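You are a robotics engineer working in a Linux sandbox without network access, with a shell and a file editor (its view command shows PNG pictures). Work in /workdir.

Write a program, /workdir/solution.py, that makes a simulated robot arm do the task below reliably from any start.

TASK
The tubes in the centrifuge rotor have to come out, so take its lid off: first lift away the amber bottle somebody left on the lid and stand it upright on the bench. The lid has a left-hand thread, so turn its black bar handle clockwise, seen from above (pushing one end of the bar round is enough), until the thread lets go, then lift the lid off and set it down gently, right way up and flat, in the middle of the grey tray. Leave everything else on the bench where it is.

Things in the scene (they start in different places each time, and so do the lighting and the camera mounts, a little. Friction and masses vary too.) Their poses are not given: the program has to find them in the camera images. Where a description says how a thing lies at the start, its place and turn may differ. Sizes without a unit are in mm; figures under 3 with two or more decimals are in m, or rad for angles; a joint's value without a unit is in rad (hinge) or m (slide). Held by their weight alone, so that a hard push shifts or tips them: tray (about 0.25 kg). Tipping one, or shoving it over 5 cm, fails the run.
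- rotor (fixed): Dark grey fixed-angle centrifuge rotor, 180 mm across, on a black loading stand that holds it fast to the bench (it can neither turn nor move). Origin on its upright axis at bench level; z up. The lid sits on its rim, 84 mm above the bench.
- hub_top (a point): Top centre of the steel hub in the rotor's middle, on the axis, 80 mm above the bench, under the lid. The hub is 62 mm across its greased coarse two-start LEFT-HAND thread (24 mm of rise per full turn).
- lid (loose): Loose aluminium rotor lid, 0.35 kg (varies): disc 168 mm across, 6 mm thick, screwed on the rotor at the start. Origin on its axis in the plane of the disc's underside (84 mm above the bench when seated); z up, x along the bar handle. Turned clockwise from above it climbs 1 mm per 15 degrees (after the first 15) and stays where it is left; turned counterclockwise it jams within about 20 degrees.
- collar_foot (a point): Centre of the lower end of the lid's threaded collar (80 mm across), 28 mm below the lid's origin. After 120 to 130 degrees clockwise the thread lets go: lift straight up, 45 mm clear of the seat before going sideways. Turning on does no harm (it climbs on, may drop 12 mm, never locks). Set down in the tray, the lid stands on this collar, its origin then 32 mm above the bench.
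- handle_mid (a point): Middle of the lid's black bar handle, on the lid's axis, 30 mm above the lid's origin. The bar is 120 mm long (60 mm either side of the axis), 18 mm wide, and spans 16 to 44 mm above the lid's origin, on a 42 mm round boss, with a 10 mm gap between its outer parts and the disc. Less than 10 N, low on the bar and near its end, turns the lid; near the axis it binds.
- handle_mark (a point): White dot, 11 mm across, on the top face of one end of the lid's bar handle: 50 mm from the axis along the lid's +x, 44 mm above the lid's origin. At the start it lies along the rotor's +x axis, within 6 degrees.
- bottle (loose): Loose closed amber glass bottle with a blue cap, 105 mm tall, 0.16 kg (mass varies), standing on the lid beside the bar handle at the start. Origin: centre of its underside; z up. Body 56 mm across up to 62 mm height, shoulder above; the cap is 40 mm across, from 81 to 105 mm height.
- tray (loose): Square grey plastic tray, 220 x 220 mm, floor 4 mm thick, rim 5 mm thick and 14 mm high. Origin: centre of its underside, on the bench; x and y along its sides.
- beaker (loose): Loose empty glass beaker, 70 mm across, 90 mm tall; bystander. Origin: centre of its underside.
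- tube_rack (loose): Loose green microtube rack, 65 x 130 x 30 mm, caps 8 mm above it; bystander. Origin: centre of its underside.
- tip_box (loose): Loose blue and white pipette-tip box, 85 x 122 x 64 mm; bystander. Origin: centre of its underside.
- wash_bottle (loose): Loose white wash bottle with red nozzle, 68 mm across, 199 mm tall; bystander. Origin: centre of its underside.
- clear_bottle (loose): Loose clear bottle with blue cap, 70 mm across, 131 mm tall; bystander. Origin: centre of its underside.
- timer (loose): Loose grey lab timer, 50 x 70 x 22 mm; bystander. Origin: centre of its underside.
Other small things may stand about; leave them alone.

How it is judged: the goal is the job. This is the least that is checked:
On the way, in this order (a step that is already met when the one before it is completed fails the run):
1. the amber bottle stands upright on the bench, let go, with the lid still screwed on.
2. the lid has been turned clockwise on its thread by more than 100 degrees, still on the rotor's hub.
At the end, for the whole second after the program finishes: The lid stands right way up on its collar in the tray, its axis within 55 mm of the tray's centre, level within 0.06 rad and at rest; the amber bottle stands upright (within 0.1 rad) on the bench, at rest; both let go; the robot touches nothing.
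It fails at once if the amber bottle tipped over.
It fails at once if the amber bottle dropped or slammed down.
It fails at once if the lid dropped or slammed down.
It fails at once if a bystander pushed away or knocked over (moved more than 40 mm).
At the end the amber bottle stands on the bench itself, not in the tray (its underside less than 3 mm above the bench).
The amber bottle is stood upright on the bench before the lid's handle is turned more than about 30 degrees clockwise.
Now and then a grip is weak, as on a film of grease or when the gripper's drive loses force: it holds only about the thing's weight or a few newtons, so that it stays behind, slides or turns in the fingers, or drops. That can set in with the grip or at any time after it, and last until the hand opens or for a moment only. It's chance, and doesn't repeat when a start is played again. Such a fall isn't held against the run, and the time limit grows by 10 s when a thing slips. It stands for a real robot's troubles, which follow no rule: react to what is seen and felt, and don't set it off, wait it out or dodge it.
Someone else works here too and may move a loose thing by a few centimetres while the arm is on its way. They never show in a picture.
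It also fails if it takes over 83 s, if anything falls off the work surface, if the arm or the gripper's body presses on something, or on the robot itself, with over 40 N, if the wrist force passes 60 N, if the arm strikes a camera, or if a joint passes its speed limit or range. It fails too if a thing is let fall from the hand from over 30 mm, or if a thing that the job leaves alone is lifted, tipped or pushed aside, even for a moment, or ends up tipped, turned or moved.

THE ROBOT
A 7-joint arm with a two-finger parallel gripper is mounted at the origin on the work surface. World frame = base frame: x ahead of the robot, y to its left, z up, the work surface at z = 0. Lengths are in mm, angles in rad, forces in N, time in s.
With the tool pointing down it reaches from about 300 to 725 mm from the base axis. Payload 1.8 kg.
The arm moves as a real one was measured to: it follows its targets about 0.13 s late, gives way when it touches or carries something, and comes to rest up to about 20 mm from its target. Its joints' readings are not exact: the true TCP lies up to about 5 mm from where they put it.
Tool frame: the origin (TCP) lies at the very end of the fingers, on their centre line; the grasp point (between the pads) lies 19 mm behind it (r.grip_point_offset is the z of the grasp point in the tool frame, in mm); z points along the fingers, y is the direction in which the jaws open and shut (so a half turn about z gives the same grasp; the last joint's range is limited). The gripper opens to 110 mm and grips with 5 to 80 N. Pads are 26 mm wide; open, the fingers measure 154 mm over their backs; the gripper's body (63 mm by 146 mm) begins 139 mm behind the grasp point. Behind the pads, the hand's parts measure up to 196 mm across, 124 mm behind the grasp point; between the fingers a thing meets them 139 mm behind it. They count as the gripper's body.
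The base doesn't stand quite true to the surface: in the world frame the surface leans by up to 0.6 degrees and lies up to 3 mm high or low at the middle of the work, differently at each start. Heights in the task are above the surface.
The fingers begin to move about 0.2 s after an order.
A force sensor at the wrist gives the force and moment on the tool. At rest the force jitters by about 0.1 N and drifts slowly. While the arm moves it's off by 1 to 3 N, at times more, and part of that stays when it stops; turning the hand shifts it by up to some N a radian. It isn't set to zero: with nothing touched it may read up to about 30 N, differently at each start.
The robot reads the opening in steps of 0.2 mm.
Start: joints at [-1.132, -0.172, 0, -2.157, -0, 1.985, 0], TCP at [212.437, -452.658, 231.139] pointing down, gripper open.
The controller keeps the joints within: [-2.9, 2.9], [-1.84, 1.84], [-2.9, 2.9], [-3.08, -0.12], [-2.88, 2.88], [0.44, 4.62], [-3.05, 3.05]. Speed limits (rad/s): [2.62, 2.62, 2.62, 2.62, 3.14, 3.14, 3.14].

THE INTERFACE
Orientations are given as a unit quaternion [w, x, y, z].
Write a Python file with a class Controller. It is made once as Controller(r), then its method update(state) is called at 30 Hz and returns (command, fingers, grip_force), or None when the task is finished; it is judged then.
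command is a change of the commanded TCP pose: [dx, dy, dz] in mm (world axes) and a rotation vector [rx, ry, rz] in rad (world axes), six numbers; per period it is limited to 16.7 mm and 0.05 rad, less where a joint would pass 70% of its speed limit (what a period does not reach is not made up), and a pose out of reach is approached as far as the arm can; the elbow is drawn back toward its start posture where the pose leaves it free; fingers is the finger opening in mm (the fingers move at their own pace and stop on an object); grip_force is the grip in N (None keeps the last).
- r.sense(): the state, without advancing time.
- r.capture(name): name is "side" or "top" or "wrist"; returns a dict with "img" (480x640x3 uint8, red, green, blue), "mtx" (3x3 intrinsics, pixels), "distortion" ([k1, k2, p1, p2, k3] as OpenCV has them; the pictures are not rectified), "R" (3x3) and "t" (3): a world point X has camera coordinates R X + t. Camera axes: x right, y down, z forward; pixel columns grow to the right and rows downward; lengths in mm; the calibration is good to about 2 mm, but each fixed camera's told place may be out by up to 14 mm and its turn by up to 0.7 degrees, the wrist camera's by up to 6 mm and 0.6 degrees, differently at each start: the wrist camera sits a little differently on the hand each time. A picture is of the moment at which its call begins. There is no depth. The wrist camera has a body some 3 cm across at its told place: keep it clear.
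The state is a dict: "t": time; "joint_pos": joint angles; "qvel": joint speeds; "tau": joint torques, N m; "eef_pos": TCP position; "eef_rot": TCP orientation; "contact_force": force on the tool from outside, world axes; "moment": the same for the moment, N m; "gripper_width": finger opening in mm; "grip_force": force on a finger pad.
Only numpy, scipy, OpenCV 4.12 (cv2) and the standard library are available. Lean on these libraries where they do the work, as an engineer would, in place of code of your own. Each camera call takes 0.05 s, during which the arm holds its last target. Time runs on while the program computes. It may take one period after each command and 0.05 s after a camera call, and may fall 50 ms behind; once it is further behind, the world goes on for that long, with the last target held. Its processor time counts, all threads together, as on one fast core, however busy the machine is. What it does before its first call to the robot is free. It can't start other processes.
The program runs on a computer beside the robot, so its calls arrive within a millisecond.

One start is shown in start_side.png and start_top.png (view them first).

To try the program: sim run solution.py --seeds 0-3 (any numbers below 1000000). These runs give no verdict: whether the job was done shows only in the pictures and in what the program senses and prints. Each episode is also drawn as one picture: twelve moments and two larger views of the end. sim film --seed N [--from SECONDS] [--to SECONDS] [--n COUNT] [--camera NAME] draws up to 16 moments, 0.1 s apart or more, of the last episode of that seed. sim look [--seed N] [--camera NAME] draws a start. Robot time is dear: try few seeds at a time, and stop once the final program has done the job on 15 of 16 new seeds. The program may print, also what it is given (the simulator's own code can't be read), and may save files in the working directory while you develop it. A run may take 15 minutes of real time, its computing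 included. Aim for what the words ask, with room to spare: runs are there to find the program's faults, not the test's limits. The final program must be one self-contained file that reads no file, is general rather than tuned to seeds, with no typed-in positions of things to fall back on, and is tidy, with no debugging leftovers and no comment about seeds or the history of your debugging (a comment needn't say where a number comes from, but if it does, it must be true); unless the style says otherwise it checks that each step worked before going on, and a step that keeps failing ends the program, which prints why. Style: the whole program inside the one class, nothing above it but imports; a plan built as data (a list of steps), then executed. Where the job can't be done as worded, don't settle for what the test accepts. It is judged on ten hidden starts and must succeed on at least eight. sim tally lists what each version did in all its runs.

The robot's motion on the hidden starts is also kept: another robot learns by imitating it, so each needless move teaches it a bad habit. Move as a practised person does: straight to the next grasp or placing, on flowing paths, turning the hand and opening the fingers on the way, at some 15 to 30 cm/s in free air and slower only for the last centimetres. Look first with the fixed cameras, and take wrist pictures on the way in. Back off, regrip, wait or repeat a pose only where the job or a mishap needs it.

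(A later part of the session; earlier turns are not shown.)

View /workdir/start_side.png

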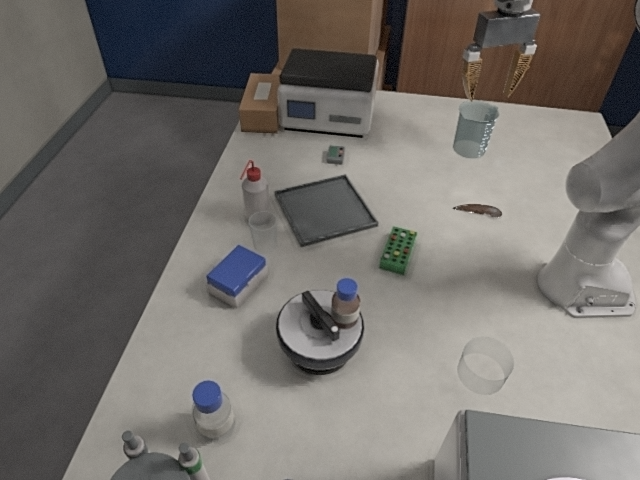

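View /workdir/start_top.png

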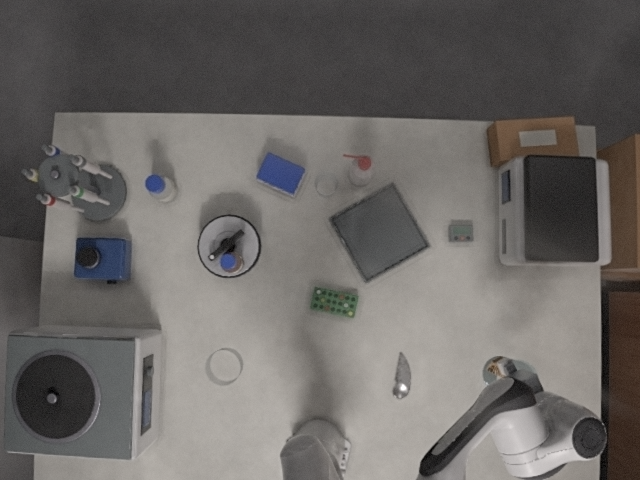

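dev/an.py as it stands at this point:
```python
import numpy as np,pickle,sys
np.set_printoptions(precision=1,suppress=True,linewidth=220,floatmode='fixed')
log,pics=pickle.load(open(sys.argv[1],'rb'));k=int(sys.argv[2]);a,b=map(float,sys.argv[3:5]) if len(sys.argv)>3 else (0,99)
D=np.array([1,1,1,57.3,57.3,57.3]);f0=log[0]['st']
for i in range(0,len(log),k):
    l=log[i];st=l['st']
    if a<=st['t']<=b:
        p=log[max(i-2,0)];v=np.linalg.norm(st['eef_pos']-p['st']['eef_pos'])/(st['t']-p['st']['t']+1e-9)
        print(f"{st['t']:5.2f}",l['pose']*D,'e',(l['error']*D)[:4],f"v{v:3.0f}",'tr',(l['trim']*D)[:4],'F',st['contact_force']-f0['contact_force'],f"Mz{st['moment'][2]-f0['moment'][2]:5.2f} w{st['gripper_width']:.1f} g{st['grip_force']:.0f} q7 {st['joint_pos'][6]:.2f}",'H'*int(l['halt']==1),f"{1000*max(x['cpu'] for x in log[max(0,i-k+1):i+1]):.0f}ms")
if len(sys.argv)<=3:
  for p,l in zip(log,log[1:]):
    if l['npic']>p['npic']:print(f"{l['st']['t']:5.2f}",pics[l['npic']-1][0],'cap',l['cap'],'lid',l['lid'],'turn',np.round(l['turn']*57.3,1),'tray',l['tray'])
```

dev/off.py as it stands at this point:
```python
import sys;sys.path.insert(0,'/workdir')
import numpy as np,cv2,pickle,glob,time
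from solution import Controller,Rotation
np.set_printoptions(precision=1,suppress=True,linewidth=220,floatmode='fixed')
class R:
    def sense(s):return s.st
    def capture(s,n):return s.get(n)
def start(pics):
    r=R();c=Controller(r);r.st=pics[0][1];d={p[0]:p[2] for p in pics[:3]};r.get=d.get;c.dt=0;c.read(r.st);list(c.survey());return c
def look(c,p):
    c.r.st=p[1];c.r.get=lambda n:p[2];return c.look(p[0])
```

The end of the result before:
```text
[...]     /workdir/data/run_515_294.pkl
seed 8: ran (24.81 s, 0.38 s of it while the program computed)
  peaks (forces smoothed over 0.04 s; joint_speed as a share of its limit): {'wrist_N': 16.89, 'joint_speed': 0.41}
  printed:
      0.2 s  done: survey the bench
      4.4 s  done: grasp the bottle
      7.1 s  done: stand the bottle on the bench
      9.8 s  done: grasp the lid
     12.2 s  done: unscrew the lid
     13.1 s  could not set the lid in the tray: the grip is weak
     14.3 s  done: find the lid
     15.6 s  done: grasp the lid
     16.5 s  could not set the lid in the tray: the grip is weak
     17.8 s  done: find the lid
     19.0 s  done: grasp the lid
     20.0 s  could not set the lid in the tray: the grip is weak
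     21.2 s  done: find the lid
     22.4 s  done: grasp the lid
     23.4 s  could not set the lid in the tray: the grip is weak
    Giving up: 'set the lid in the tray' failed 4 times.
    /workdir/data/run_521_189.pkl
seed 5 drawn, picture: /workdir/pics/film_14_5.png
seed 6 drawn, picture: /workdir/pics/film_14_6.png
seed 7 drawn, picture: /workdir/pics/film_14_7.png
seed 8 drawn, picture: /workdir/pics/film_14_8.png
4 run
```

```bash
cd /workdir; python3 dev/an.py data/run_584_-261.pkl 2 12.7 13.8;python3 dev/an.py data/run_482_276.pkl 1 4.6 5.3; python3 dev/an.py data/run_482_276.pkl 2 19.8 20.5; cat > dev/t5.py <<'E'
from off import *
out=[]
for f in ['data/run_584_-261.pkl','data/run_482_276.pkl','data/run_515_294.pkl','data/run_521_189.pkl']:
    log,pics=pickle.load(open(f,'rb'));c=start(pics);print(f)
    for p in pics[3:]:
        w=p[1]['gripper_width']
        if p[0]!='wrist' or w>41:continue
        l=min(log,key=lambda l:abs(l['st']['t']-p[1]['t']));cam=look(c,p);c.seat=l['seat']
        if w>30:print(p[1]['t'],c.pose[2].round(1),c.cap_in_hand(),c.fit_cap(cam, cam["tcp"] + c.up(25), 25))
        else:
            r=c.fit_lid(cam,c.pose[:3]-c.up(28),float(l['turn']),np.zeros(2));print(p[1]['t'],c.pose[2].round(1),r[0],c.pose[:3]-r[1],r[3]*57)
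        out.append(cv2.resize(cam['img'][...,::-1],None,fx=.6,fy=.6))
out+=[out[0]*0]*5
cv2.imwrite('a.png',np.vstack([np.hstack(out[i:i+5]) for i in range(0,25,5)]))
E
OMP_NUM_THREADS=1 python3 dev/t5.py
```

View /workdir/a.png

```text
12.71 [ 588.0 -266.4  114.4  -34.7    0.8    0.2] e [ 1.7 -0.0  1.1 -0.7] v  3 tr [-1.9 -1.4  5.2 -1.6] F [ 0.3  1.5 -1.4] Mz 0.34 w15.5 g70 q7 0.13  0ms
12.78 [ 588.0 -266.3  114.6  -37.2    0.8    0.2] e [ 1.7 -0.1  1.0 -0.7] v  3 tr [-1.9 -1.3  5.2 -1.8] F [ 0.7  1.1 -0.4] Mz 0.31 w15.5 g70 q7 0.17  0ms
12.84 [ 588.0 -266.3  114.7  -39.1    0.8    0.2] e [ 1.7 -0.1  1.0 -0.6] v  2 tr [-1.9 -1.1  5.2 -1.9] F [ 0.6  1.7 -0.9] Mz 0.29 w15.5 g70 q7 0.20  1ms
12.91 [ 588.1 -266.3  114.8  -41.3    0.8    0.1] e [ 0.0  0.0  0.0 -0.4] v  1 tr [-0.2 -1.1  6.3 -2.1] F [ 0.8  1.7 -1.2] Mz 0.28 w15.5 g70 q7 0.23  8ms
13.03 [ 588.1 -266.3  114.8  -41.8    0.8    0.1] e [-0.0 -0.0 -0.3 -0.2] v  1 tr [-0.2 -1.1  6.2 -2.1] F [ 0.3  1.8 -0.4] Mz 0.26 w15.5 g70 q7 0.25  0ms
13.09 [ 588.2 -266.3  114.9  -42.1    0.8    0.1] e [-0.1  0.0 -0.1  0.0] v  2 tr [-0.2 -1.1  6.2 -2.2] F [ 0.4  1.9 -1.4] Mz 0.26 w15.5 g70 q7 0.26  0ms
13.16 [ 588.3 -266.3  115.2  -42.5    0.8    0.1] e [-0.2  0.1  1.6  0.4] v  4 tr [-0.3 -1.1  6.5 -2.1] F [ 0.4  1.5 -4.1] Mz 0.23 w15.5 g70 q7 0.26  0ms
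13.22 [ 588.4 -266.3  115.9  -42.7    0.8    0.1] e [-0.4  0.0  4.3  0.5] v 10 tr [-0.4 -1.1  7.5 -1.9] F [ 0.1  1.2 -4.6] Mz 0.23 w15.5 g70 q7 0.27  0ms
13.29 [ 588.7 -266.2  117.9  -42.8    0.8    0.1] e [-0.6 -0.1  6.4  0.6] v 30 tr [-0.5 -1.1  9.2 -1.8] F [-0.4  0.7 -4.7] Mz 0.23 w15.5 g70 q7 0.27  1ms
13.36 [ 589.9 -265.9  126.5  -42.8    0.7    0.3] e [0.0 0.0 0.0 0.6] v 61 tr [-0.6 -1.1 10.1 -1.6] F [-0.1  0.1 -4.8] Mz 0.23 w15.5 g70 q7 0.27  24ms
13.47 [ 590.9 -265.8  133.2  -42.8    0.5    0.5] e [-0.9 -0.2 -6.5  0.6] v 98 tr [-0.8 -1.2  8.8 -1.4] F [-0.2  0.1  0.3] Mz 0.23 w15.5 g70 q7 0.27  0ms
13.54 [ 591.6 -265.7  135.3  -42.8    0.3    0.6] e [-1.6 -0.2 -8.9  0.6] v 33 tr [-1.3 -1.2  6.3 -1.2] F [ 0.1 -0.3 -0.1] Mz 0.23 w15.5 g70 q7 0.27  0ms
13.61 [ 590.3 -265.0  131.6  -42.7    0.4    0.5] e [-0.7 -1.0 -7.0  0.5] v 60 tr [-1.5 -1.5  4.2 -1.1] F [ 0.1  0.3 -1.5] Mz 0.23 w15.5 g70 q7 0.27  0ms
13.68 [ 588.4 -264.2  124.7  -42.6    0.5    0.3] e [ 0.7 -1.9 -3.2  0.4] v108 tr [-1.4 -1.9  3.0 -0.9] F [-0.5 -0.4 -3.4] Mz 0.23 w15.5 g70 q7 0.27  1ms
13.74 [ 587.8 -264.3  117.9  -42.5    0.4    0.2] e [0.0 0.0 0.0 0.3] v102 tr [-1.3 -2.2  2.9 -0.9] F [ 1.2 -1.0 -3.8] Mz 0.23 w15.5 g70 q7 0.27  0ms
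 4.62 [542.8 296.4 176.8 130.8   0.0   0.2] e [-1.0 -0.4 -0.3 -0.3] v 37 tr [ 3.0 -3.1  1.8  1.1] F [-0.4 -1.0 -0.3] Mz 1.22 w72.0 g0 q7 -1.73  0ms
 4.66 [542.9 296.3 176.0 130.8   0.1   0.2] e [-1.1 -0.2 -0.0 -0.3] v 28 tr [ 2.8 -3.1  1.8  1.1] F [-0.9 -1.0 -0.2] Mz 1.22 w72.0 g0 q7 -1.73  0ms
 4.69 [543.0 296.1 175.5 130.8   0.1   0.2] e [-1.2 -0.1  0.2 -0.3] v 21 tr [ 2.6 -3.1  1.9  1.0] F [-0.5 -1.0  0.1] Mz 1.23 w72.0 g0 q7 -1.73  0ms
 4.72 [543.2 296.0 175.1 130.8   0.2   0.2] e [-1.4  0.1  0.4 -0.3] v 16 tr [ 2.4 -3.1  1.9  1.0] F [-0.5 -0.9 -0.2] Mz 1.22 w72.0 g0 q7 -1.73  0ms
 4.76 [543.5 295.8 174.8 130.8   0.2   0.2] e [-1.7  0.2  0.5 -0.3] v 13 tr [ 2.2 -3.1  2.0  1.0] F [-0.3 -1.0  0.1] Mz 1.22 w67.1 g0 q7 -1.73  0ms
 4.79 [543.7 295.7 174.5 130.8   0.2   0.1] e [-1.9  0.4  0.6 -0.3] v 11 tr [ 1.9 -3.0  2.1  0.9] F [-0.3 -1.1  0.3] Mz 1.22 w57.8 g0 q7 -1.73  0ms
 4.83 [543.9 295.5 174.3 130.8   0.3   0.1] e [-2.1  0.5  0.8 -0.3] v 10 tr [ 1.7 -3.0  2.2  0.9] F [-0.4 -0.7 -0.0] Mz 1.23 w46.0 g0 q7 -1.73  0ms
 4.86 [544.0 295.4 174.1 130.8   0.3   0.1] e [-2.2  0.7  0.9 -0.3] v  9 tr [ 1.3 -2.9  2.3  0.8] F [0.9 0.1 0.9] Mz 1.23 w37.2 g35 q7 -1.73  0ms
 4.89 [544.4 295.3 174.1 130.8   0.4   0.1] e [-2.6  0.7  0.9 -0.3] v  7 tr [ 0.8 -2.7  2.5  0.8] F [-0.4 -0.7  1.0] Mz 1.23 w37.2 g35 q7 -1.73  24ms
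 4.97 [544.4 295.4 174.1 130.8   0.5   0.1] e [-2.6  0.7  0.8 -0.3] v  4 tr [ 0.4 -2.6  2.6  0.8] F [-1.1 -1.0  1.0] Mz 1.23 w37.2 g35 q7 -1.73  0ms
 5.01 [544.4 295.4 174.1 130.8   0.5   0.1] e [-2.6  0.6  0.6 -0.3] v  1 tr [ 0.1 -2.5  2.7  0.7] F [-0.8 -0.7  1.1] Mz 1.22 w37.2 g35 q7 -1.73  1ms
 5.04 [544.4 295.4 174.2 130.8   0.5   0.1] e [-2.6  0.7  0.5 -0.3] v  1 tr [-0.3 -2.4  2.8  0.7] F [-0.8 -0.8 -0.2] Mz 1.23 w36.5 g26 q7 -1.73  0ms
 5.08 [544.5 295.3 174.2 130.8   0.5   0.1] e [-2.7  0.8  0.8 -0.3] v  3 tr [-0.7 -2.3  2.9  0.6] F [-0.5 -0.9 -0.8] Mz 1.23 w37.6 g12 q7 -1.73  0ms
 5.11 [544.6 295.1 174.3 130.8   0.6   0.1] e [ 0.0  0.0  0.0 -0.3] v  6 tr [-0.7 -2.3  2.9  0.6] F [-0.4 -1.0 -1.7] Mz 1.23 w37.8 g10 q7 -1.73  0ms
 5.14 [544.8 294.9 174.6 130.8   0.6   0.1] e [-0.1  0.2 -0.3 -0.2] v 10 tr [-0.7 -2.3  2.8  0.6] F [-1.0 -0.9 -1.6] Mz 1.22 w37.8 g9 q7 -1.73  0ms
 5.17 [545.1 294.5 174.9 130.7   0.6   0.1] e [-0.2  0.5 -0.6 -0.2] v 14 tr [-0.7 -2.2  2.8  0.5] F [-0.5 -0.6 -0.0] Mz 1.23 w38.0 g9 q7 -1.73  0ms
 5.21 [545.4 294.1 174.8 130.7   0.7   0.1] e [-0.8  1.0 -0.5 -0.2] v 15 tr [-0.8 -2.1  2.7  0.5] F [-0.6 -0.4  0.6] Mz 1.22 w38.0 g9 q7 -1.73  0ms
 5.24 [545.6 293.6 174.7 130.6   0.7   0.1] e [ 0.1 -0.0  0.0 -0.1] v 16 tr [-0.8 -2.1  2.7  0.5] F [-0.8 -1.2  0.9] Mz 1.22 w38.0 g9 q7 -1.73  0ms
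 5.28 [545.8 293.4 174.6 130.6   0.7   0.1] e [-0.4  0.4  0.1 -0.1] v 13 tr [-0.9 -2.0  2.7  0.5] F [-0.5 -0.6  0.7] Mz 1.23 w38.0 g9 q7 -1.74  0ms
19.84 [490.6 283.1 122.9 -12.4   0.6  -0.4] e [-0.9 -0.5  0.2 -0.6] v  1 tr [-0.7  0.4  4.8 -2.1] F [-2.1  1.3  2.3] Mz-0.07 w13.8 g70 q7 0.73  0ms
19.96 [490.7 283.1 123.0 -14.1   0.6  -0.4] e [-0.0 -0.0 -0.1 -0.2] v  1 tr [-1.6 -0.1  5.0 -2.2] F [-2.3  1.2  2.6] Mz-0.08 w13.8 g70 q7 0.76  11ms
20.02 [490.7 283.1 123.0 -14.4   0.6  -0.4] e [-0.0 -0.0 -0.4 -0.2] v  1 tr [-1.6 -0.1  4.9 -2.2] F [-2.3  1.3  1.8] Mz-0.08 w13.8 g70 q7 0.77  1ms
20.09 [490.7 283.2 123.3 -14.8   0.6  -0.4] e [-0.1 -0.1  0.5  0.2] v  4 tr [-1.6 -0.1  4.9 -2.2] F [-1.7  1.1 -1.2] Mz-0.12 w13.8 g70 q7 0.77  0ms
20.16 [490.7 283.0 123.7 -15.1   0.6  -0.4] e [-0.0  0.1  2.8  0.4] v  7 tr [-1.7 -0.1  5.5 -2.1] F [-0.7  0.6 -3.2] Mz-0.12 w13.8 g70 q7 0.78  0ms
20.23 [490.7 282.5 125.1 -15.2   0.6  -0.4] e [0.0 0.0 0.0 0.6] v 21 tr [-1.7 -0.1  6.1 -2.0] F [-0.9  0.1 -2.6] Mz-0.13 w16.1 g20 q7 0.78  0ms
20.29 [491.2 282.2 127.6 -15.3   0.5  -0.3] e [-0.4  0.2 -2.3  0.6] v 39 tr [-1.7 -0.0  5.6 -1.8] F [-1.5 -0.1 -1.4] Mz-0.13 w13.4 g70 q7 0.78  0ms
20.36 [490.9 282.0 127.6 -15.3   0.5  -0.3] e [ 0.0 -0.0  0.0  0.6] v  5 tr [-1.8  0.0  5.2 -1.6] F [-0.6  1.1 -2.5] Mz-0.14 w13.4 g70 q7 0.78  1ms
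20.43 [489.9 281.4 125.7 -15.3   0.6  -0.4] e [1.0 0.7 1.9 0.6] v 33 tr [-1.6  0.2  5.6 -1.4] F [-4.0  2.0  4.2] Mz-0.14 w13.4 g70 q7 0.78  0ms
20.49 [489.8 281.7 125.9 -15.2   0.6  -0.3] e [1.1 0.5 1.7 0.6] v  5 tr [-1.3  0.3  6.1 -1.3] F [-1.0  0.9 -1.4] Mz-0.13 w13.4 g70 q7 0.78  0ms
data/run_584_-261.pkl
4.225 167.2 [  5.0  -0.4 -27.8] (array([ 640.6, -277.9,  192.2]), np.float64(19.77145539685221), np.float64(0.4126224660340165))
4.6417 176.1 [  4.9  -0.3 -27.6] (array([ 640.1, -275.5,  201.1]), np.float64(19.74867634193503), np.float64(0.41256155084561646))
6.1583 193.3 [  3.0  -0.1 -23.3] (array([ 419.7, -246.6,  218.3]), np.float64(19.331034773841772), np.float64(0.41245387280863965))
13.3583 121.9 0.6875 [-0.6  0.7 23.3] [-1.8 -2.7]
16.7083 125.8 0.7375 [-0.6  0.3 25.5] [-1.5 -2.8]
20.1167 125.9 0.7125 [-0.7  0.4 25.6] [-1.4 -3.0]
23.5417 125.9 0.6875 [-0.7  0.2 25.6] [-1.6 -3.1]
24.0917 116.2 0.7875 [-0.8  0.3 24.9] [-2.1 -3.4]
data/run_482_276.pkl
4.8917 174.1 [  0.3  -1.0 -21.1] (array([542.2, 296.2, 199.1]), np.float64(19.111297121354884), np.float64(0.40426631673706404))
7.675 175.2 [ -2.5  -1.2 -17.7] (array([544.9, 293.2, 200.2]), np.float64(18.786792488307515), np.float64(0.4041402332711471))
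10.425 175.1 [ -2.5  -1.2 -17.5] (array([545.8, 293.8, 200.1]), np.float64(18.77598202764163), np.float64(0.4041445563198825))
10.9083 184.4 [ -2.6  -1.2 -17.3] (array([545.7, 293.2, 209.4]), np.float64(18.75263417234951), np.float64(0.40418432316231906))
12.5917 204.5 [-7.2  0.1 -8.6] (array([644.3,  34.8, 229.5]), np.float64(17.980222553213174), np.float64(0.4040481383690539))
26.0083 132.8 0.65 [ 0.0 -0.1 25.7] [ 0.3 -3.0]
32.05 133.0 0.625 [-0.2 -0.3 25.4] [-0.1 -2.9]
37.8667 133.1 0.625 [ 0.4 -0.3 25.7] [-0.3 -3.3]
38.4167 123.6 0.75 [-0.2 -0.3 24.9] [ 0.1 -4.1]
data/run_515_294.pkl
5.575 173.9 [  2.1  -0.4 -24.4] (array([523.1, 343.7, 198.9]), np.float64(19.437961423347396), np.float64(0.4084605462394287))
6.025 183.9 [  0.2  -0.7 -20.8] (array([523.9, 342.4, 208.9]), np.float64(19.090792964158844), np.float64(0.4086297570704598))
7.675 203.2 [-6.2 -0.3 -8.1] (array([328.4, 164.0, 228.2]), np.float64(17.955296986534282), np.float64(0.40852168015551477))
15.2417 132.3 0.7375 [-0.7 -0.1 24.5] [ 0.1 -1.6]
18.9 127.8 0.65 [ 0.5  0.6 21.4] [ 1.6 -2.5]
21.75 157.1 0.75 [ 0.7  0.6 21.5] [ 2.9 -3.0]
data/run_521_189.pkl
4.3667 173.1 [-7.7  0.4 -5.8] (array([475.9, 172.5, 198.1]), np.float64(17.767049865792504), np.float64(0.41040752306039585))
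4.85 179.9 [-7.0  0.5 -7.2] (array([477.4, 174.0, 204.9]), np.float64(17.878750098814727), np.float64(0.41037743807264787))
5.6333 197.4 [-9.5 -0.1 -2.3] (array([365.5, 144.4, 222.4]), np.float64(17.48411032397991), np.float64(0.4106974553469834))
12.7333 126.0 0.8625 [ 0.7  0.4 24.1] [-1.0  1.3]
16.0917 126.5 0.85 [ 0.5 -0.2 24.9] [-0.8  0.3]
19.5417 126.5 0.875 [ 0.2  0.1 24.8] [-0.6  0.1]
22.9417 126.6 0.8625 [ 0.2  0.3 25.2] [-1.0  0.3]
23.4583 118.5 0.825 [-0.2  0.2 24.4] [-0.8 -0.1]
```

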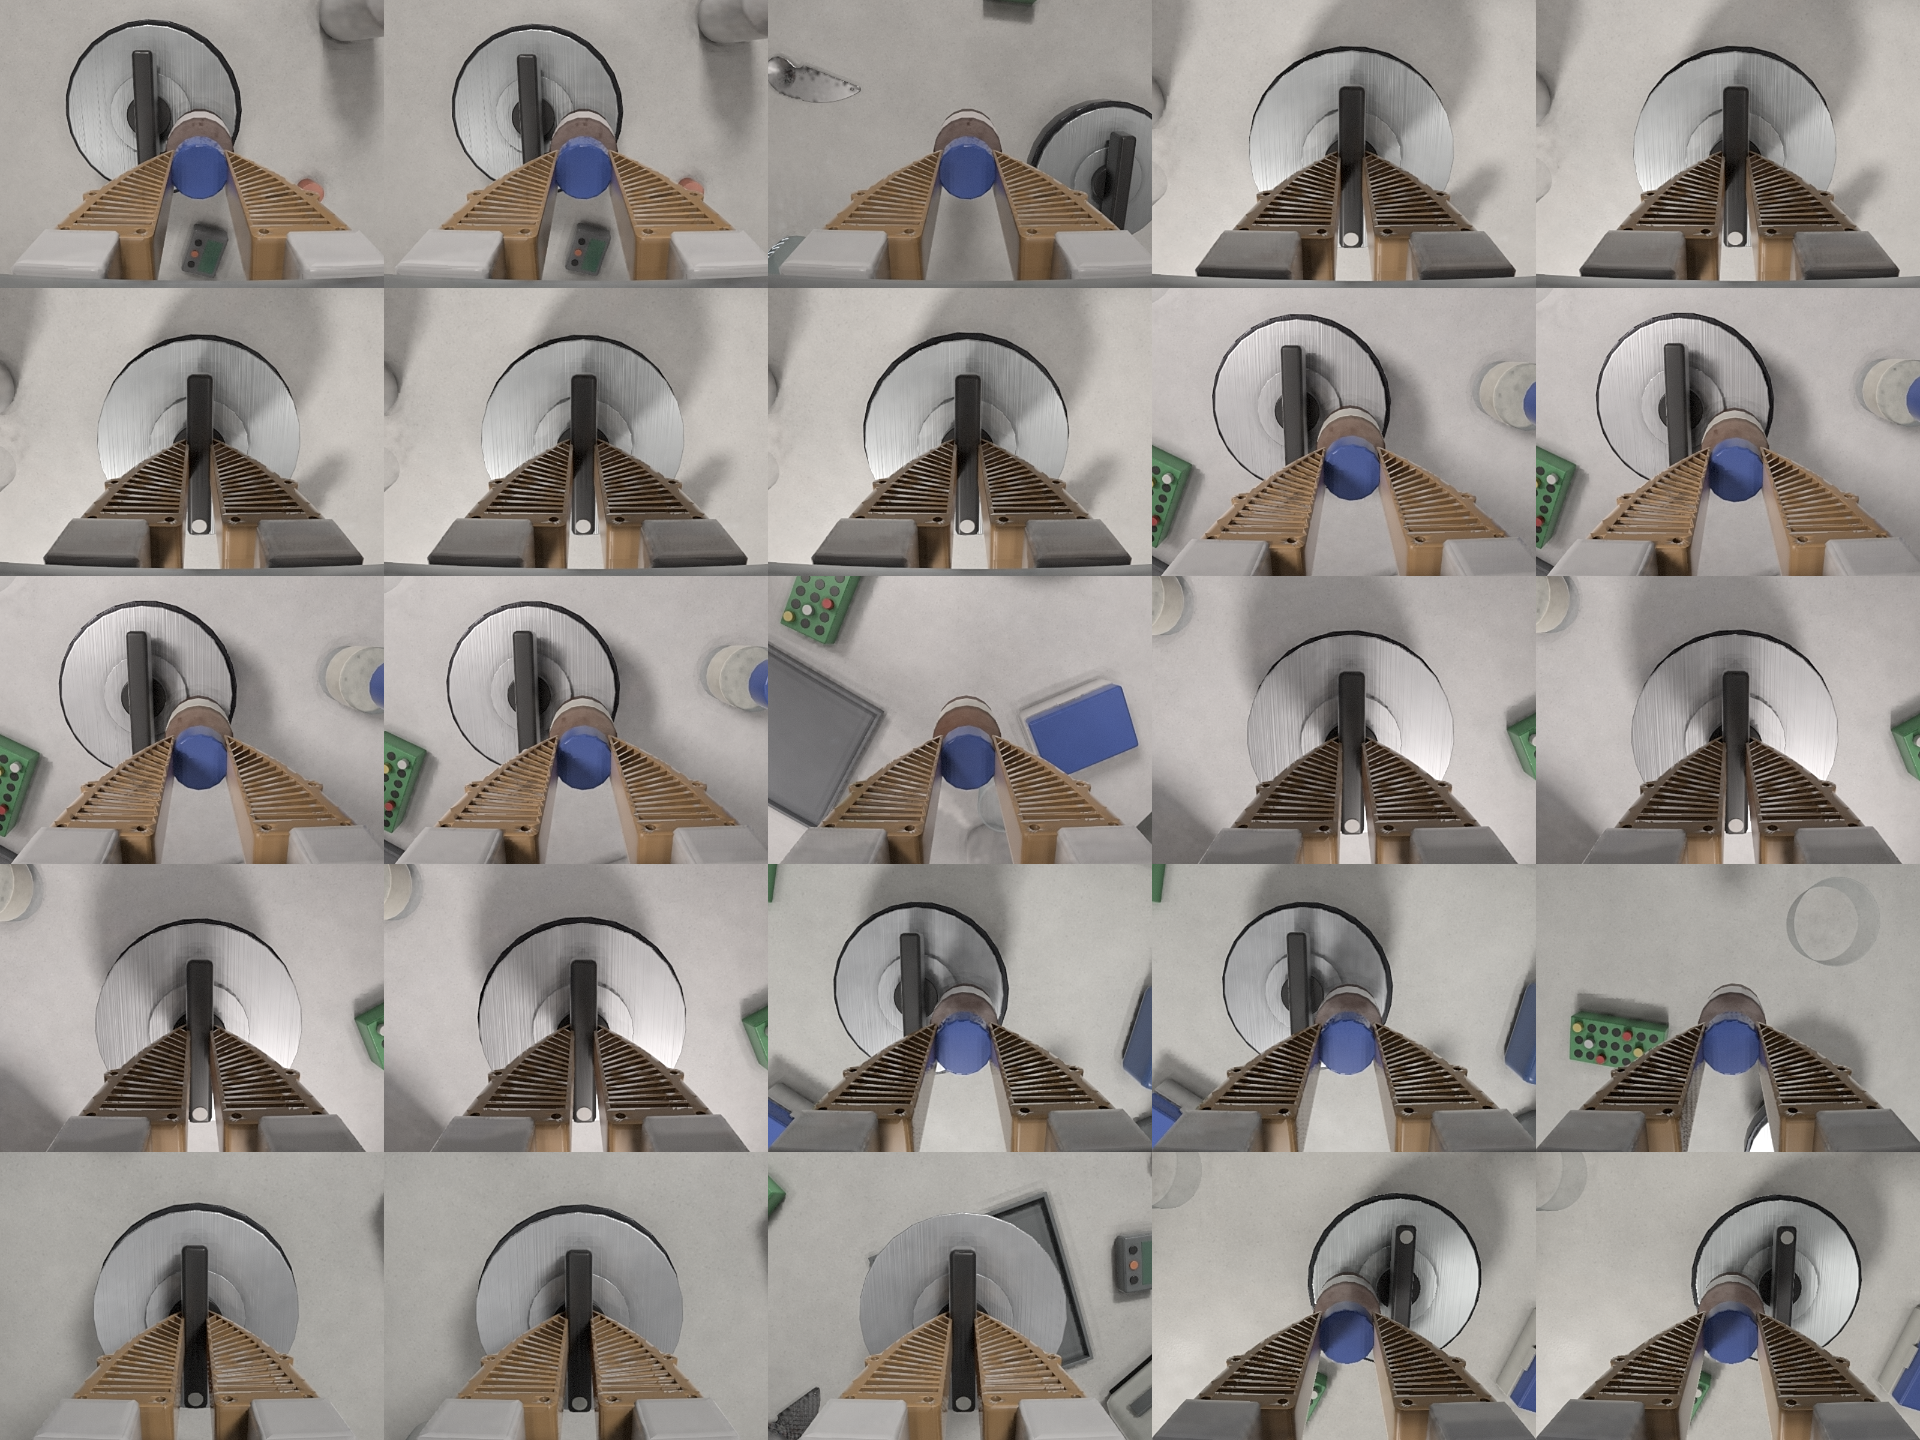

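```bash
cd /workdir; python3 - <<'E'
import pickle,glob,numpy as np
for f in sorted(glob.glob('data/run_*')):
    log,_=pickle.load(open(f,'rb'));print(f)
    seg=[]
    for l in log+[dict(fingers=1)]:
        if l['fingers']==0:seg.append(l)
        elif seg:
            out=[];last=None
            for x in seg:
                st=x['st'];k=(round(st['gripper_width']*2),round(st['grip_force']/5))
                if st['grip_force']>0 or out:
                    if k!=last:out.append(f"{st['t']:.2f}:{st['gripper_width']:.1f}/{st['grip_force']:.0f}")
                    last=k
            print('  ',' '.join(out[:40]));seg=[]
E
sim film --seed 6 --from 4.6 --to 5.6 --n 8 --camera wrist; python3 dev/an.py data/run_482_276.pkl 12 0 8
```

```text
data/run_413_-273.pkl
   3.90:37.2/35
   9.12:35.9/25 9.15:24.2/12 9.18:15.5/73 10.08:14.7/61 10.12:14.9/57
data/run_467_297.pkl
   5.50:37.2/35
   10.45:35.9/8 10.48:24.1/2 10.52:15.5/70
data/run_482_-246.pkl
   3.27:37.2/35
   8.28:35.7/0 8.32:24.1/0 8.35:15.5/70
data/run_482_276.pkl
   4.86:37.2/35 5.04:36.5/26 5.08:37.6/12 5.11:37.8/10
   7.64:36.1/35 7.86:37.2/14 7.89:38.4/6
   10.39:36.1/35
   17.31:14.2/71 20.19:15.7/27 20.23:16.1/20 20.26:14.2/72 20.29:13.4/70
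   25.46:14.2/71
   31.50:14.2/71
   37.32:14.2/71
data/run_515_294.pkl
   5.54:37.2/35
   12.16:15.5/70
   18.42:15.5/70
data/run_521_189.pkl
   4.33:37.2/35
   9.72:15.5/70
   15.54:15.5/70
   18.99:15.5/70
   22.39:15.5/70
data/run_584_-261.pkl
   4.19:37.2/35
   10.34:15.5/70
   16.16:15.5/70
   19.57:15.5/70
   22.99:15.5/70
data/run_587_-279.pkl
   3.20:37.2/35
   8.42:35.9/46 8.45:25.6/43
data/run_620_168.pkl
   5.13:37.2/35
   10.82:35.9/24 10.85:24.1/3 10.88:15.5/70
picture: /workdir/pics/part_0_6.png
 0.00 [ 212.4 -452.6  230.5  -64.9    0.1   -0.0] e [-0.0  0.0 -0.0  0.0] v  0 tr [-0.0  0.0 -0.0  0.0] F [0.0 0.0 0.0] Mz 0.00 w110.6 g0 q7 -0.00  135ms
 0.62 [ 221.6 -441.7  227.3  -60.4    0.5   -0.1] e [-2.6  4.4  3.9 -0.5] v111 tr [-1.1  2.1  1.8 -0.3] F [-0.4 -1.2 -0.6] Mz-0.03 w110.0 g0 q7 -0.05  1ms
 1.02 [ 257.1 -354.9  237.8  -39.3    0.2   -0.3] e [-2.1  0.9 -2.7  0.3] v274 tr [-7.4  9.3  4.8 -0.6] F [-0.4  0.5 -0.2] Mz-0.12 w110.0 g0 q7 -0.27  0ms
 1.43 [ 295.5 -257.2  239.1  -14.3    0.1    0.1] e [ 0.7 -1.6  0.4  0.2] v259 tr [-6.5  7.0  1.9 -0.0] F [-0.6  0.4  0.2] Mz-0.11 w110.0 g0 q7 -0.51  0ms
 1.82 [ 338.1 -162.5  243.8   10.9   -0.0    0.1] e [-0.6 -0.9  0.1  0.1] v260 tr [-7.0  5.2  2.9  0.2] F [-1.3 -0.4  0.0] Mz 0.03 w110.0 g0 q7 -0.71  1ms
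 2.23 [373.0 -67.2 247.9  35.9  -0.1  -0.5] e [ 5.8 -0.8  0.4  0.1] v250 tr [-3.5  3.4  4.8  0.3] F [-0.6 -0.3 -0.9] Mz 0.27 w110.0 g0 q7 -0.90  0ms
 2.62 [416.2  27.1 253.9  60.9   0.0   0.1] e [ 3.7  0.2 -1.1  0.1] v271 tr [5.8 3.8 1.2 0.4] F [-0.5 -0.4  0.8] Mz 0.57 w110.0 g0 q7 -1.09  0ms
 3.02 [460.1 125.5 256.7  85.8  -0.6   0.5] e [ 1.1 -2.9  0.4  0.1] v248 tr [ 8.4 -0.4  2.0  0.6] F [-1.5 -0.8 -0.1] Mz 0.86 w78.4 g0 q7 -1.31  1ms
 3.52 [508.6 228.3 263.9 113.4  -0.0  -0.4] e [-2.0 -0.3  0.2  0.2] v229 tr [ 8.0 -0.8  2.3  1.1] F [ 0.4 -0.8 -0.8] Mz 1.12 w72.0 g0 q7 -1.56  35ms
 4.03 [539.2 291.8 224.4 129.2  -0.5   0.7] e [0.9 0.8 2.8 0.3] v143 tr [7.6 0.1 4.5 1.5] F [-0.3 -0.8 -0.8] Mz 1.21 w72.0 g0 q7 -1.72  47ms
 4.42 [544.2 297.7 187.6 130.8  -0.2   0.2] e [-2.4 -1.7 -2.3 -0.3] v 79 tr [ 4.2 -2.2  2.9  1.4] F [-0.8 -0.4  0.0] Mz 1.22 w72.0 g0 q7 -1.73  0ms
 4.83 [543.9 295.5 174.3 130.8   0.3   0.1] e [-2.1  0.5  0.8 -0.3] v 10 tr [ 1.7 -3.0  2.2  0.9] F [-0.4 -0.7 -0.0] Mz 1.23 w46.0 g0 q7 -1.73  0ms
 5.28 [545.8 293.4 174.6 130.6   0.7   0.1] e [-0.4  0.4  0.1 -0.1] v 13 tr [-0.9 -2.0  2.7  0.5] F [-0.5 -0.6  0.7] Mz 1.23 w38.0 g9 q7 -1.74  24ms
 5.67 [546.5 291.5 173.8 130.5   0.2   0.1] e [-1.7  2.4  0.6  0.0] v 11 tr [-3.9  1.8  3.6  0.4] F [ 0.0 -0.7  0.3] Mz 1.23 w70.8 g0 q7 -1.75  1ms
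 6.08 [545.6 293.6 207.5 130.5   0.2  -0.4] e [-0.8  0.4  0.6  0.1] v152 tr [-5.8  2.9  8.0  0.5] F [-0.9 -0.9  1.6] Mz 1.23 w72.0 g0 q7 -1.76  1ms
 6.62 [543.2 292.4 225.1 130.5   0.1  -0.1] e [ 1.6  1.5 -0.6  0.0] v  6 tr [-4.6  4.4  6.3  0.5] F [-0.4 -1.2 -0.2] Mz 1.22 w72.0 g0 q7 -1.76  41ms
 7.08 [545.0 293.2 198.5 130.3  -0.2   0.4] e [ 0.2 -0.2 -1.6 -0.3] v126 tr [-2.2  6.0  0.8  0.2] F [-0.9 -0.7  0.0] Mz 1.22 w72.0 g0 q7 -1.76  28ms
 7.47 [545.5 293.3 175.9 130.3  -0.1   0.2] e [-0.4 -0.2 -0.1 -0.3] v  9 tr [-2.2  5.7  1.7 -0.3] F [-0.2 -1.1 -0.2] Mz 1.22 w72.0 g0 q7 -1.76  1ms
 7.92 [546.2 293.7 175.4 130.2  -0.0   0.0] e [ 0.1  0.0 -0.1 -0.2] v  3 tr [-3.5  5.0  1.4 -0.7] F [-0.4 -1.4 -0.6] Mz 1.22 w38.6 g5 q7 -1.76  19ms
```

View /workdir/pics/part_0_6.png

```bash
cd /workdir; python3 - <<'E'
import pickle,glob,numpy as np
log,_=pickle.load(open('data/run_482_276.pkl','rb'))
for l in log:
    st=l['st']
    if any(a<st['t']<b for a,b in((4.8,5.6),(7.55,8.4),(10.3,10.7),(17.2,17.5),(20,20.5))):print(f"{st['t']:.2f} z{st['eef_pos'][2]:.1f} w{st['gripper_width']:.2f} g{st['grip_force']:.1f} cmd{l['fingers']}",(st['contact_force']-log[0]['st']['contact_force']).round(1))
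E
```

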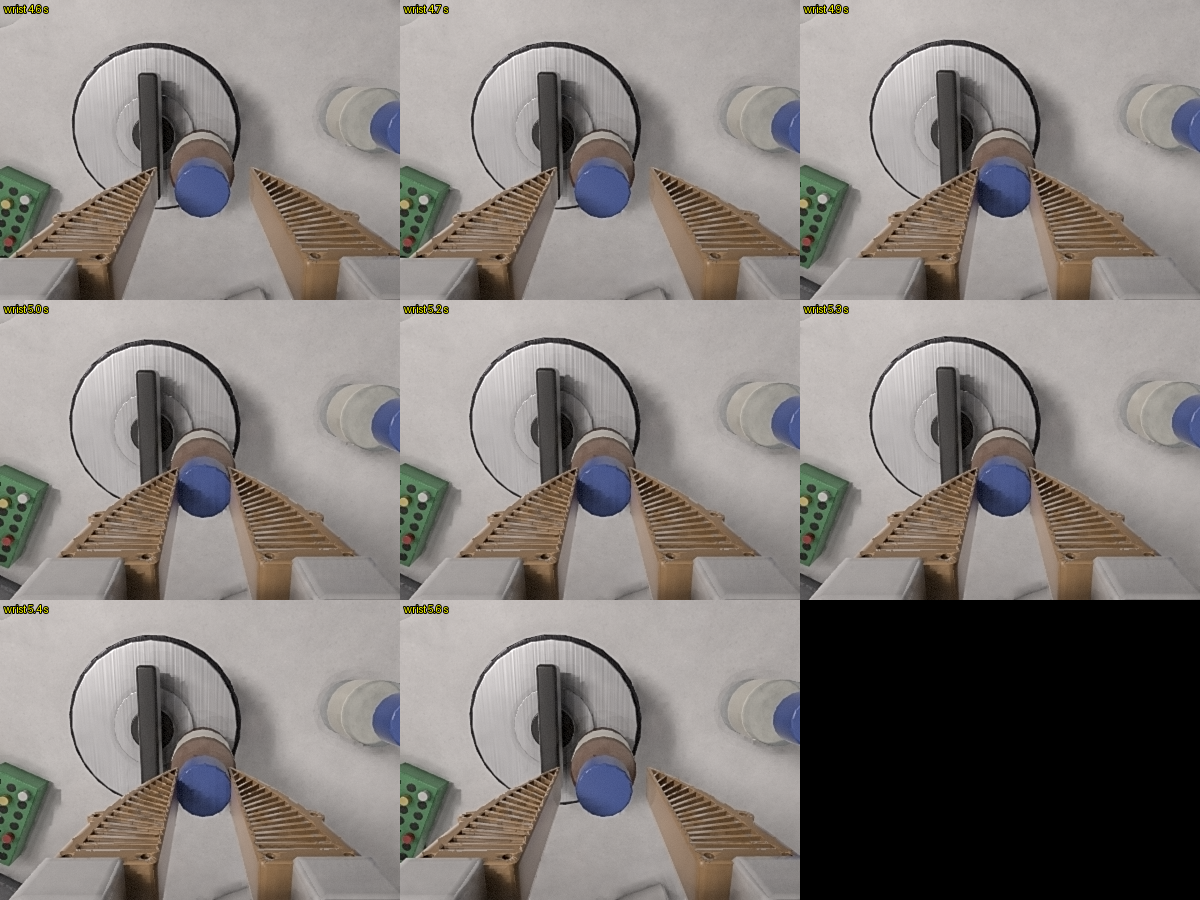

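```text
4.83 z174.3 w45.98 g0.0 cmd0 [-0.4 -0.7 -0. ]
4.86 z174.1 w37.25 g34.9 cmd0 [0.9 0.1 0.9]
4.89 z174.1 w37.25 g35.0 cmd0 [-0.4 -0.7  1. ]
4.97 z174.1 w37.25 g35.0 cmd0 [-1.1 -1.   1. ]
5.01 z174.1 w37.25 g35.0 cmd0 [-0.8 -0.7  1.1]
5.04 z174.2 w36.47 g26.1 cmd0 [-0.8 -0.8 -0.2]
5.08 z174.2 w37.64 g12.0 cmd0 [-0.5 -0.9 -0.8]
5.11 z174.3 w37.83 g10.0 cmd0 [-0.4 -1.  -1.7]
5.14 z174.6 w37.83 g9.5 cmd0 [-1.  -0.9 -1.6]
5.17 z174.9 w38.02 g9.3 cmd0 [-0.5 -0.6 -0. ]
5.21 z174.8 w38.02 g9.3 cmd0 [-0.6 -0.4  0.6]
5.24 z174.7 w38.02 g9.3 cmd0 [-0.8 -1.2  0.9]
5.28 z174.6 w38.02 g9.3 cmd72 [-0.5 -0.6  0.7]
5.31 z174.5 w38.02 g9.3 cmd72 [-1.   0.1  0.6]
5.34 z174.5 w38.02 g9.3 cmd72 [-0.7 -0.1  0.4]
5.38 z174.4 w38.02 g9.3 cmd72 [-0.4 -0.3  0.7]
5.41 z174.3 w38.02 g9.3 cmd72 [-0.6 -0.4  0.8]
5.44 z174.2 w38.02 g9.3 cmd72 [-0.2 -0.3  1. ]
5.47 z174.2 w38.02 g9.3 cmd72 [-0.2 -0.7  1.2]
5.51 z174.1 w42.68 g0.0 cmd72 [-0.4 -1.2  0.3]
5.54 z174.0 w52.19 g0.0 cmd72 [-0.3 -1.1  0.3]
5.58 z173.9 w61.89 g0.0 cmd72 [-0.3 -1.2  0.3]
7.58 z175.5 w57.81 g0.0 cmd0 [-0.3 -1.2  0.1]
7.61 z175.4 w45.98 g0.0 cmd0 [-0.5 -1.2  0.2]
7.64 z175.2 w36.08 g35.4 cmd0 [ 0.2 -0.7  1.6]
7.67 z175.2 w35.89 g35.0 cmd0 [-0.6 -1.4  1.5]
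7.76 z175.1 w35.89 g35.0 cmd0 [-0.8 -1.6  2.4]
7.79 z175.1 w35.89 g35.0 cmd0 [-0.7 -1.5  2.8]
7.83 z175.2 w35.89 g35.0 cmd0 [-0.7 -1.4  1.9]
7.86 z175.2 w37.25 g14.3 cmd0 [-0.4 -1.   0.4]
7.89 z175.2 w38.41 g6.3 cmd0 [-0.7 -0.8 -0.1]
7.92 z175.4 w38.61 g5.2 cmd0 [-0.4 -1.4 -0.6]
7.96 z175.4 w38.61 g4.9 cmd0 [-0.4 -1.1  0.5]
7.99 z175.3 w38.61 g4.8 cmd0 [-0.5 -0.9  0.7]
8.03 z175.1 w38.61 g4.8 cmd72 [-0.5 -1.   0.7]
8.06 z174.9 w38.61 g4.8 cmd72 [-0.3 -0.9  0.2]
8.09 z174.8 w38.61 g4.8 cmd72 [-0.4 -0.9  0.5]
8.12 z174.8 w38.61 g4.8 cmd72 [-0.4 -1.1  0.6]
8.16 z174.8 w38.61 g4.8 cmd72 [-0.6 -0.8  0.9]
8.19 z174.8 w38.61 g4.8 cmd72 [-0.6 -1.   1. ]
8.22 z174.8 w38.61 g4.8 cmd72 [-0.5 -1.   0.6]
8.26 z174.8 w43.46 g0.0 cmd72 [-0.2 -1.1  0. ]
8.29 z174.7 w52.96 g0.0 cmd72 [-0.5 -1.2 -0. ]
8.32 z174.7 w62.27 g0.0 cmd72 [-0.4 -1.1  0.3]
8.36 z174.7 w67.12 g0.0 cmd72 [-0.6 -1.   0. ]
8.39 z174.7 w69.65 g0.0 cmd72 [-0.3 -0.9  0. ]
10.32 z175.5 w57.81 g0.0 cmd0 [-0.6 -1.1 -0. ]
10.36 z175.3 w45.98 g0.0 cmd0 [-0.7 -0.8  0.2]
10.39 z175.1 w36.08 g35.4 cmd0 [-0.4 -0.7  1.6]
10.43 z175.1 w35.89 g35.0 cmd0 [-1.  -1.2  1.4]
10.51 z175.1 w35.89 g35.0 cmd0 [-1.1 -1.1  1.8]
10.54 z175.1 w35.89 g35.0 cmd0 [-0.9 -1.2  1.9]
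10.57 z175.1 w35.89 g35.0 cmd0 [-0.9 -1.2  1.9]
10.61 z175.2 w35.89 g35.0 cmd0 [-0.9 -1.1  0.5]
10.64 z175.3 w35.89 g35.0 cmd0 [-0.8 -1.2 -1.1]
10.68 z175.4 w35.89 g35.0 cmd0 [-0.6 -1.2 -2. ]
17.21 z114.1 w45.20 g0.0 cmd0 [-0.8 -0.9  0.3]
17.24 z114.1 w35.70 g0.0 cmd0 [-0.3 -0.7  0.3]
17.27 z114.1 w24.06 g0.0 cmd0 [-0.4 -0.7  0.2]
17.31 z114.1 w14.16 g70.5 cmd0 [-0.1 -0.2  1.3]
17.34 z114.1 w13.77 g70.0 cmd0 [-1.1 -1.   1.1]
17.38 z114.1 w13.77 g70.0 cmd0 [-1.  -1.1  1.7]
17.41 z114.1 w13.77 g70.0 cmd0 [-1.  -0.8  1.5]
17.44 z114.0 w13.77 g70.0 cmd0 [-1.  -0.9  1.9]
17.48 z114.0 w13.77 g70.0 cmd0 [-1.1 -0.8  2. ]
20.02 z123.0 w13.77 g70.1 cmd0 [-2.3  1.3  1.8]
20.06 z123.1 w13.77 g70.1 cmd0 [-1.9  1.4  0.3]
20.09 z123.3 w13.77 g70.0 cmd0 [-1.7  1.1 -1.2]
20.12 z123.5 w13.77 g70.0 cmd0 [-1.3  1.  -2.4]
20.16 z123.7 w13.77 g70.0 cmd0 [-0.7  0.6 -3.2]
20.19 z124.2 w15.71 g26.5 cmd0 [-0.7  0.2 -3. ]
20.23 z125.1 w16.10 g20.1 cmd0 [-0.9  0.1 -2.6]
20.26 z126.4 w14.16 g71.9 cmd0 [-1.3  0.3 -3.3]
20.29 z127.6 w13.39 g70.0 cmd0 [-1.5 -0.1 -1.4]
20.32 z128.0 w13.39 g70.0 cmd0 [-1.   0.4 -1. ]
20.36 z127.6 w13.39 g70.0 cmd0 [-0.6  1.1 -2.5]
20.39 z126.7 w13.39 g70.0 cmd50 [-1.2  1.3 -2.3]
20.43 z125.7 w13.39 g70.0 cmd50 [-4.   2.   4.2]
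20.46 z125.8 w13.39 g70.0 cmd50 [-1.3  1.  -0.3]
20.49 z125.9 w13.39 g70.0 cmd50 [-1.   0.9 -1.4]
```

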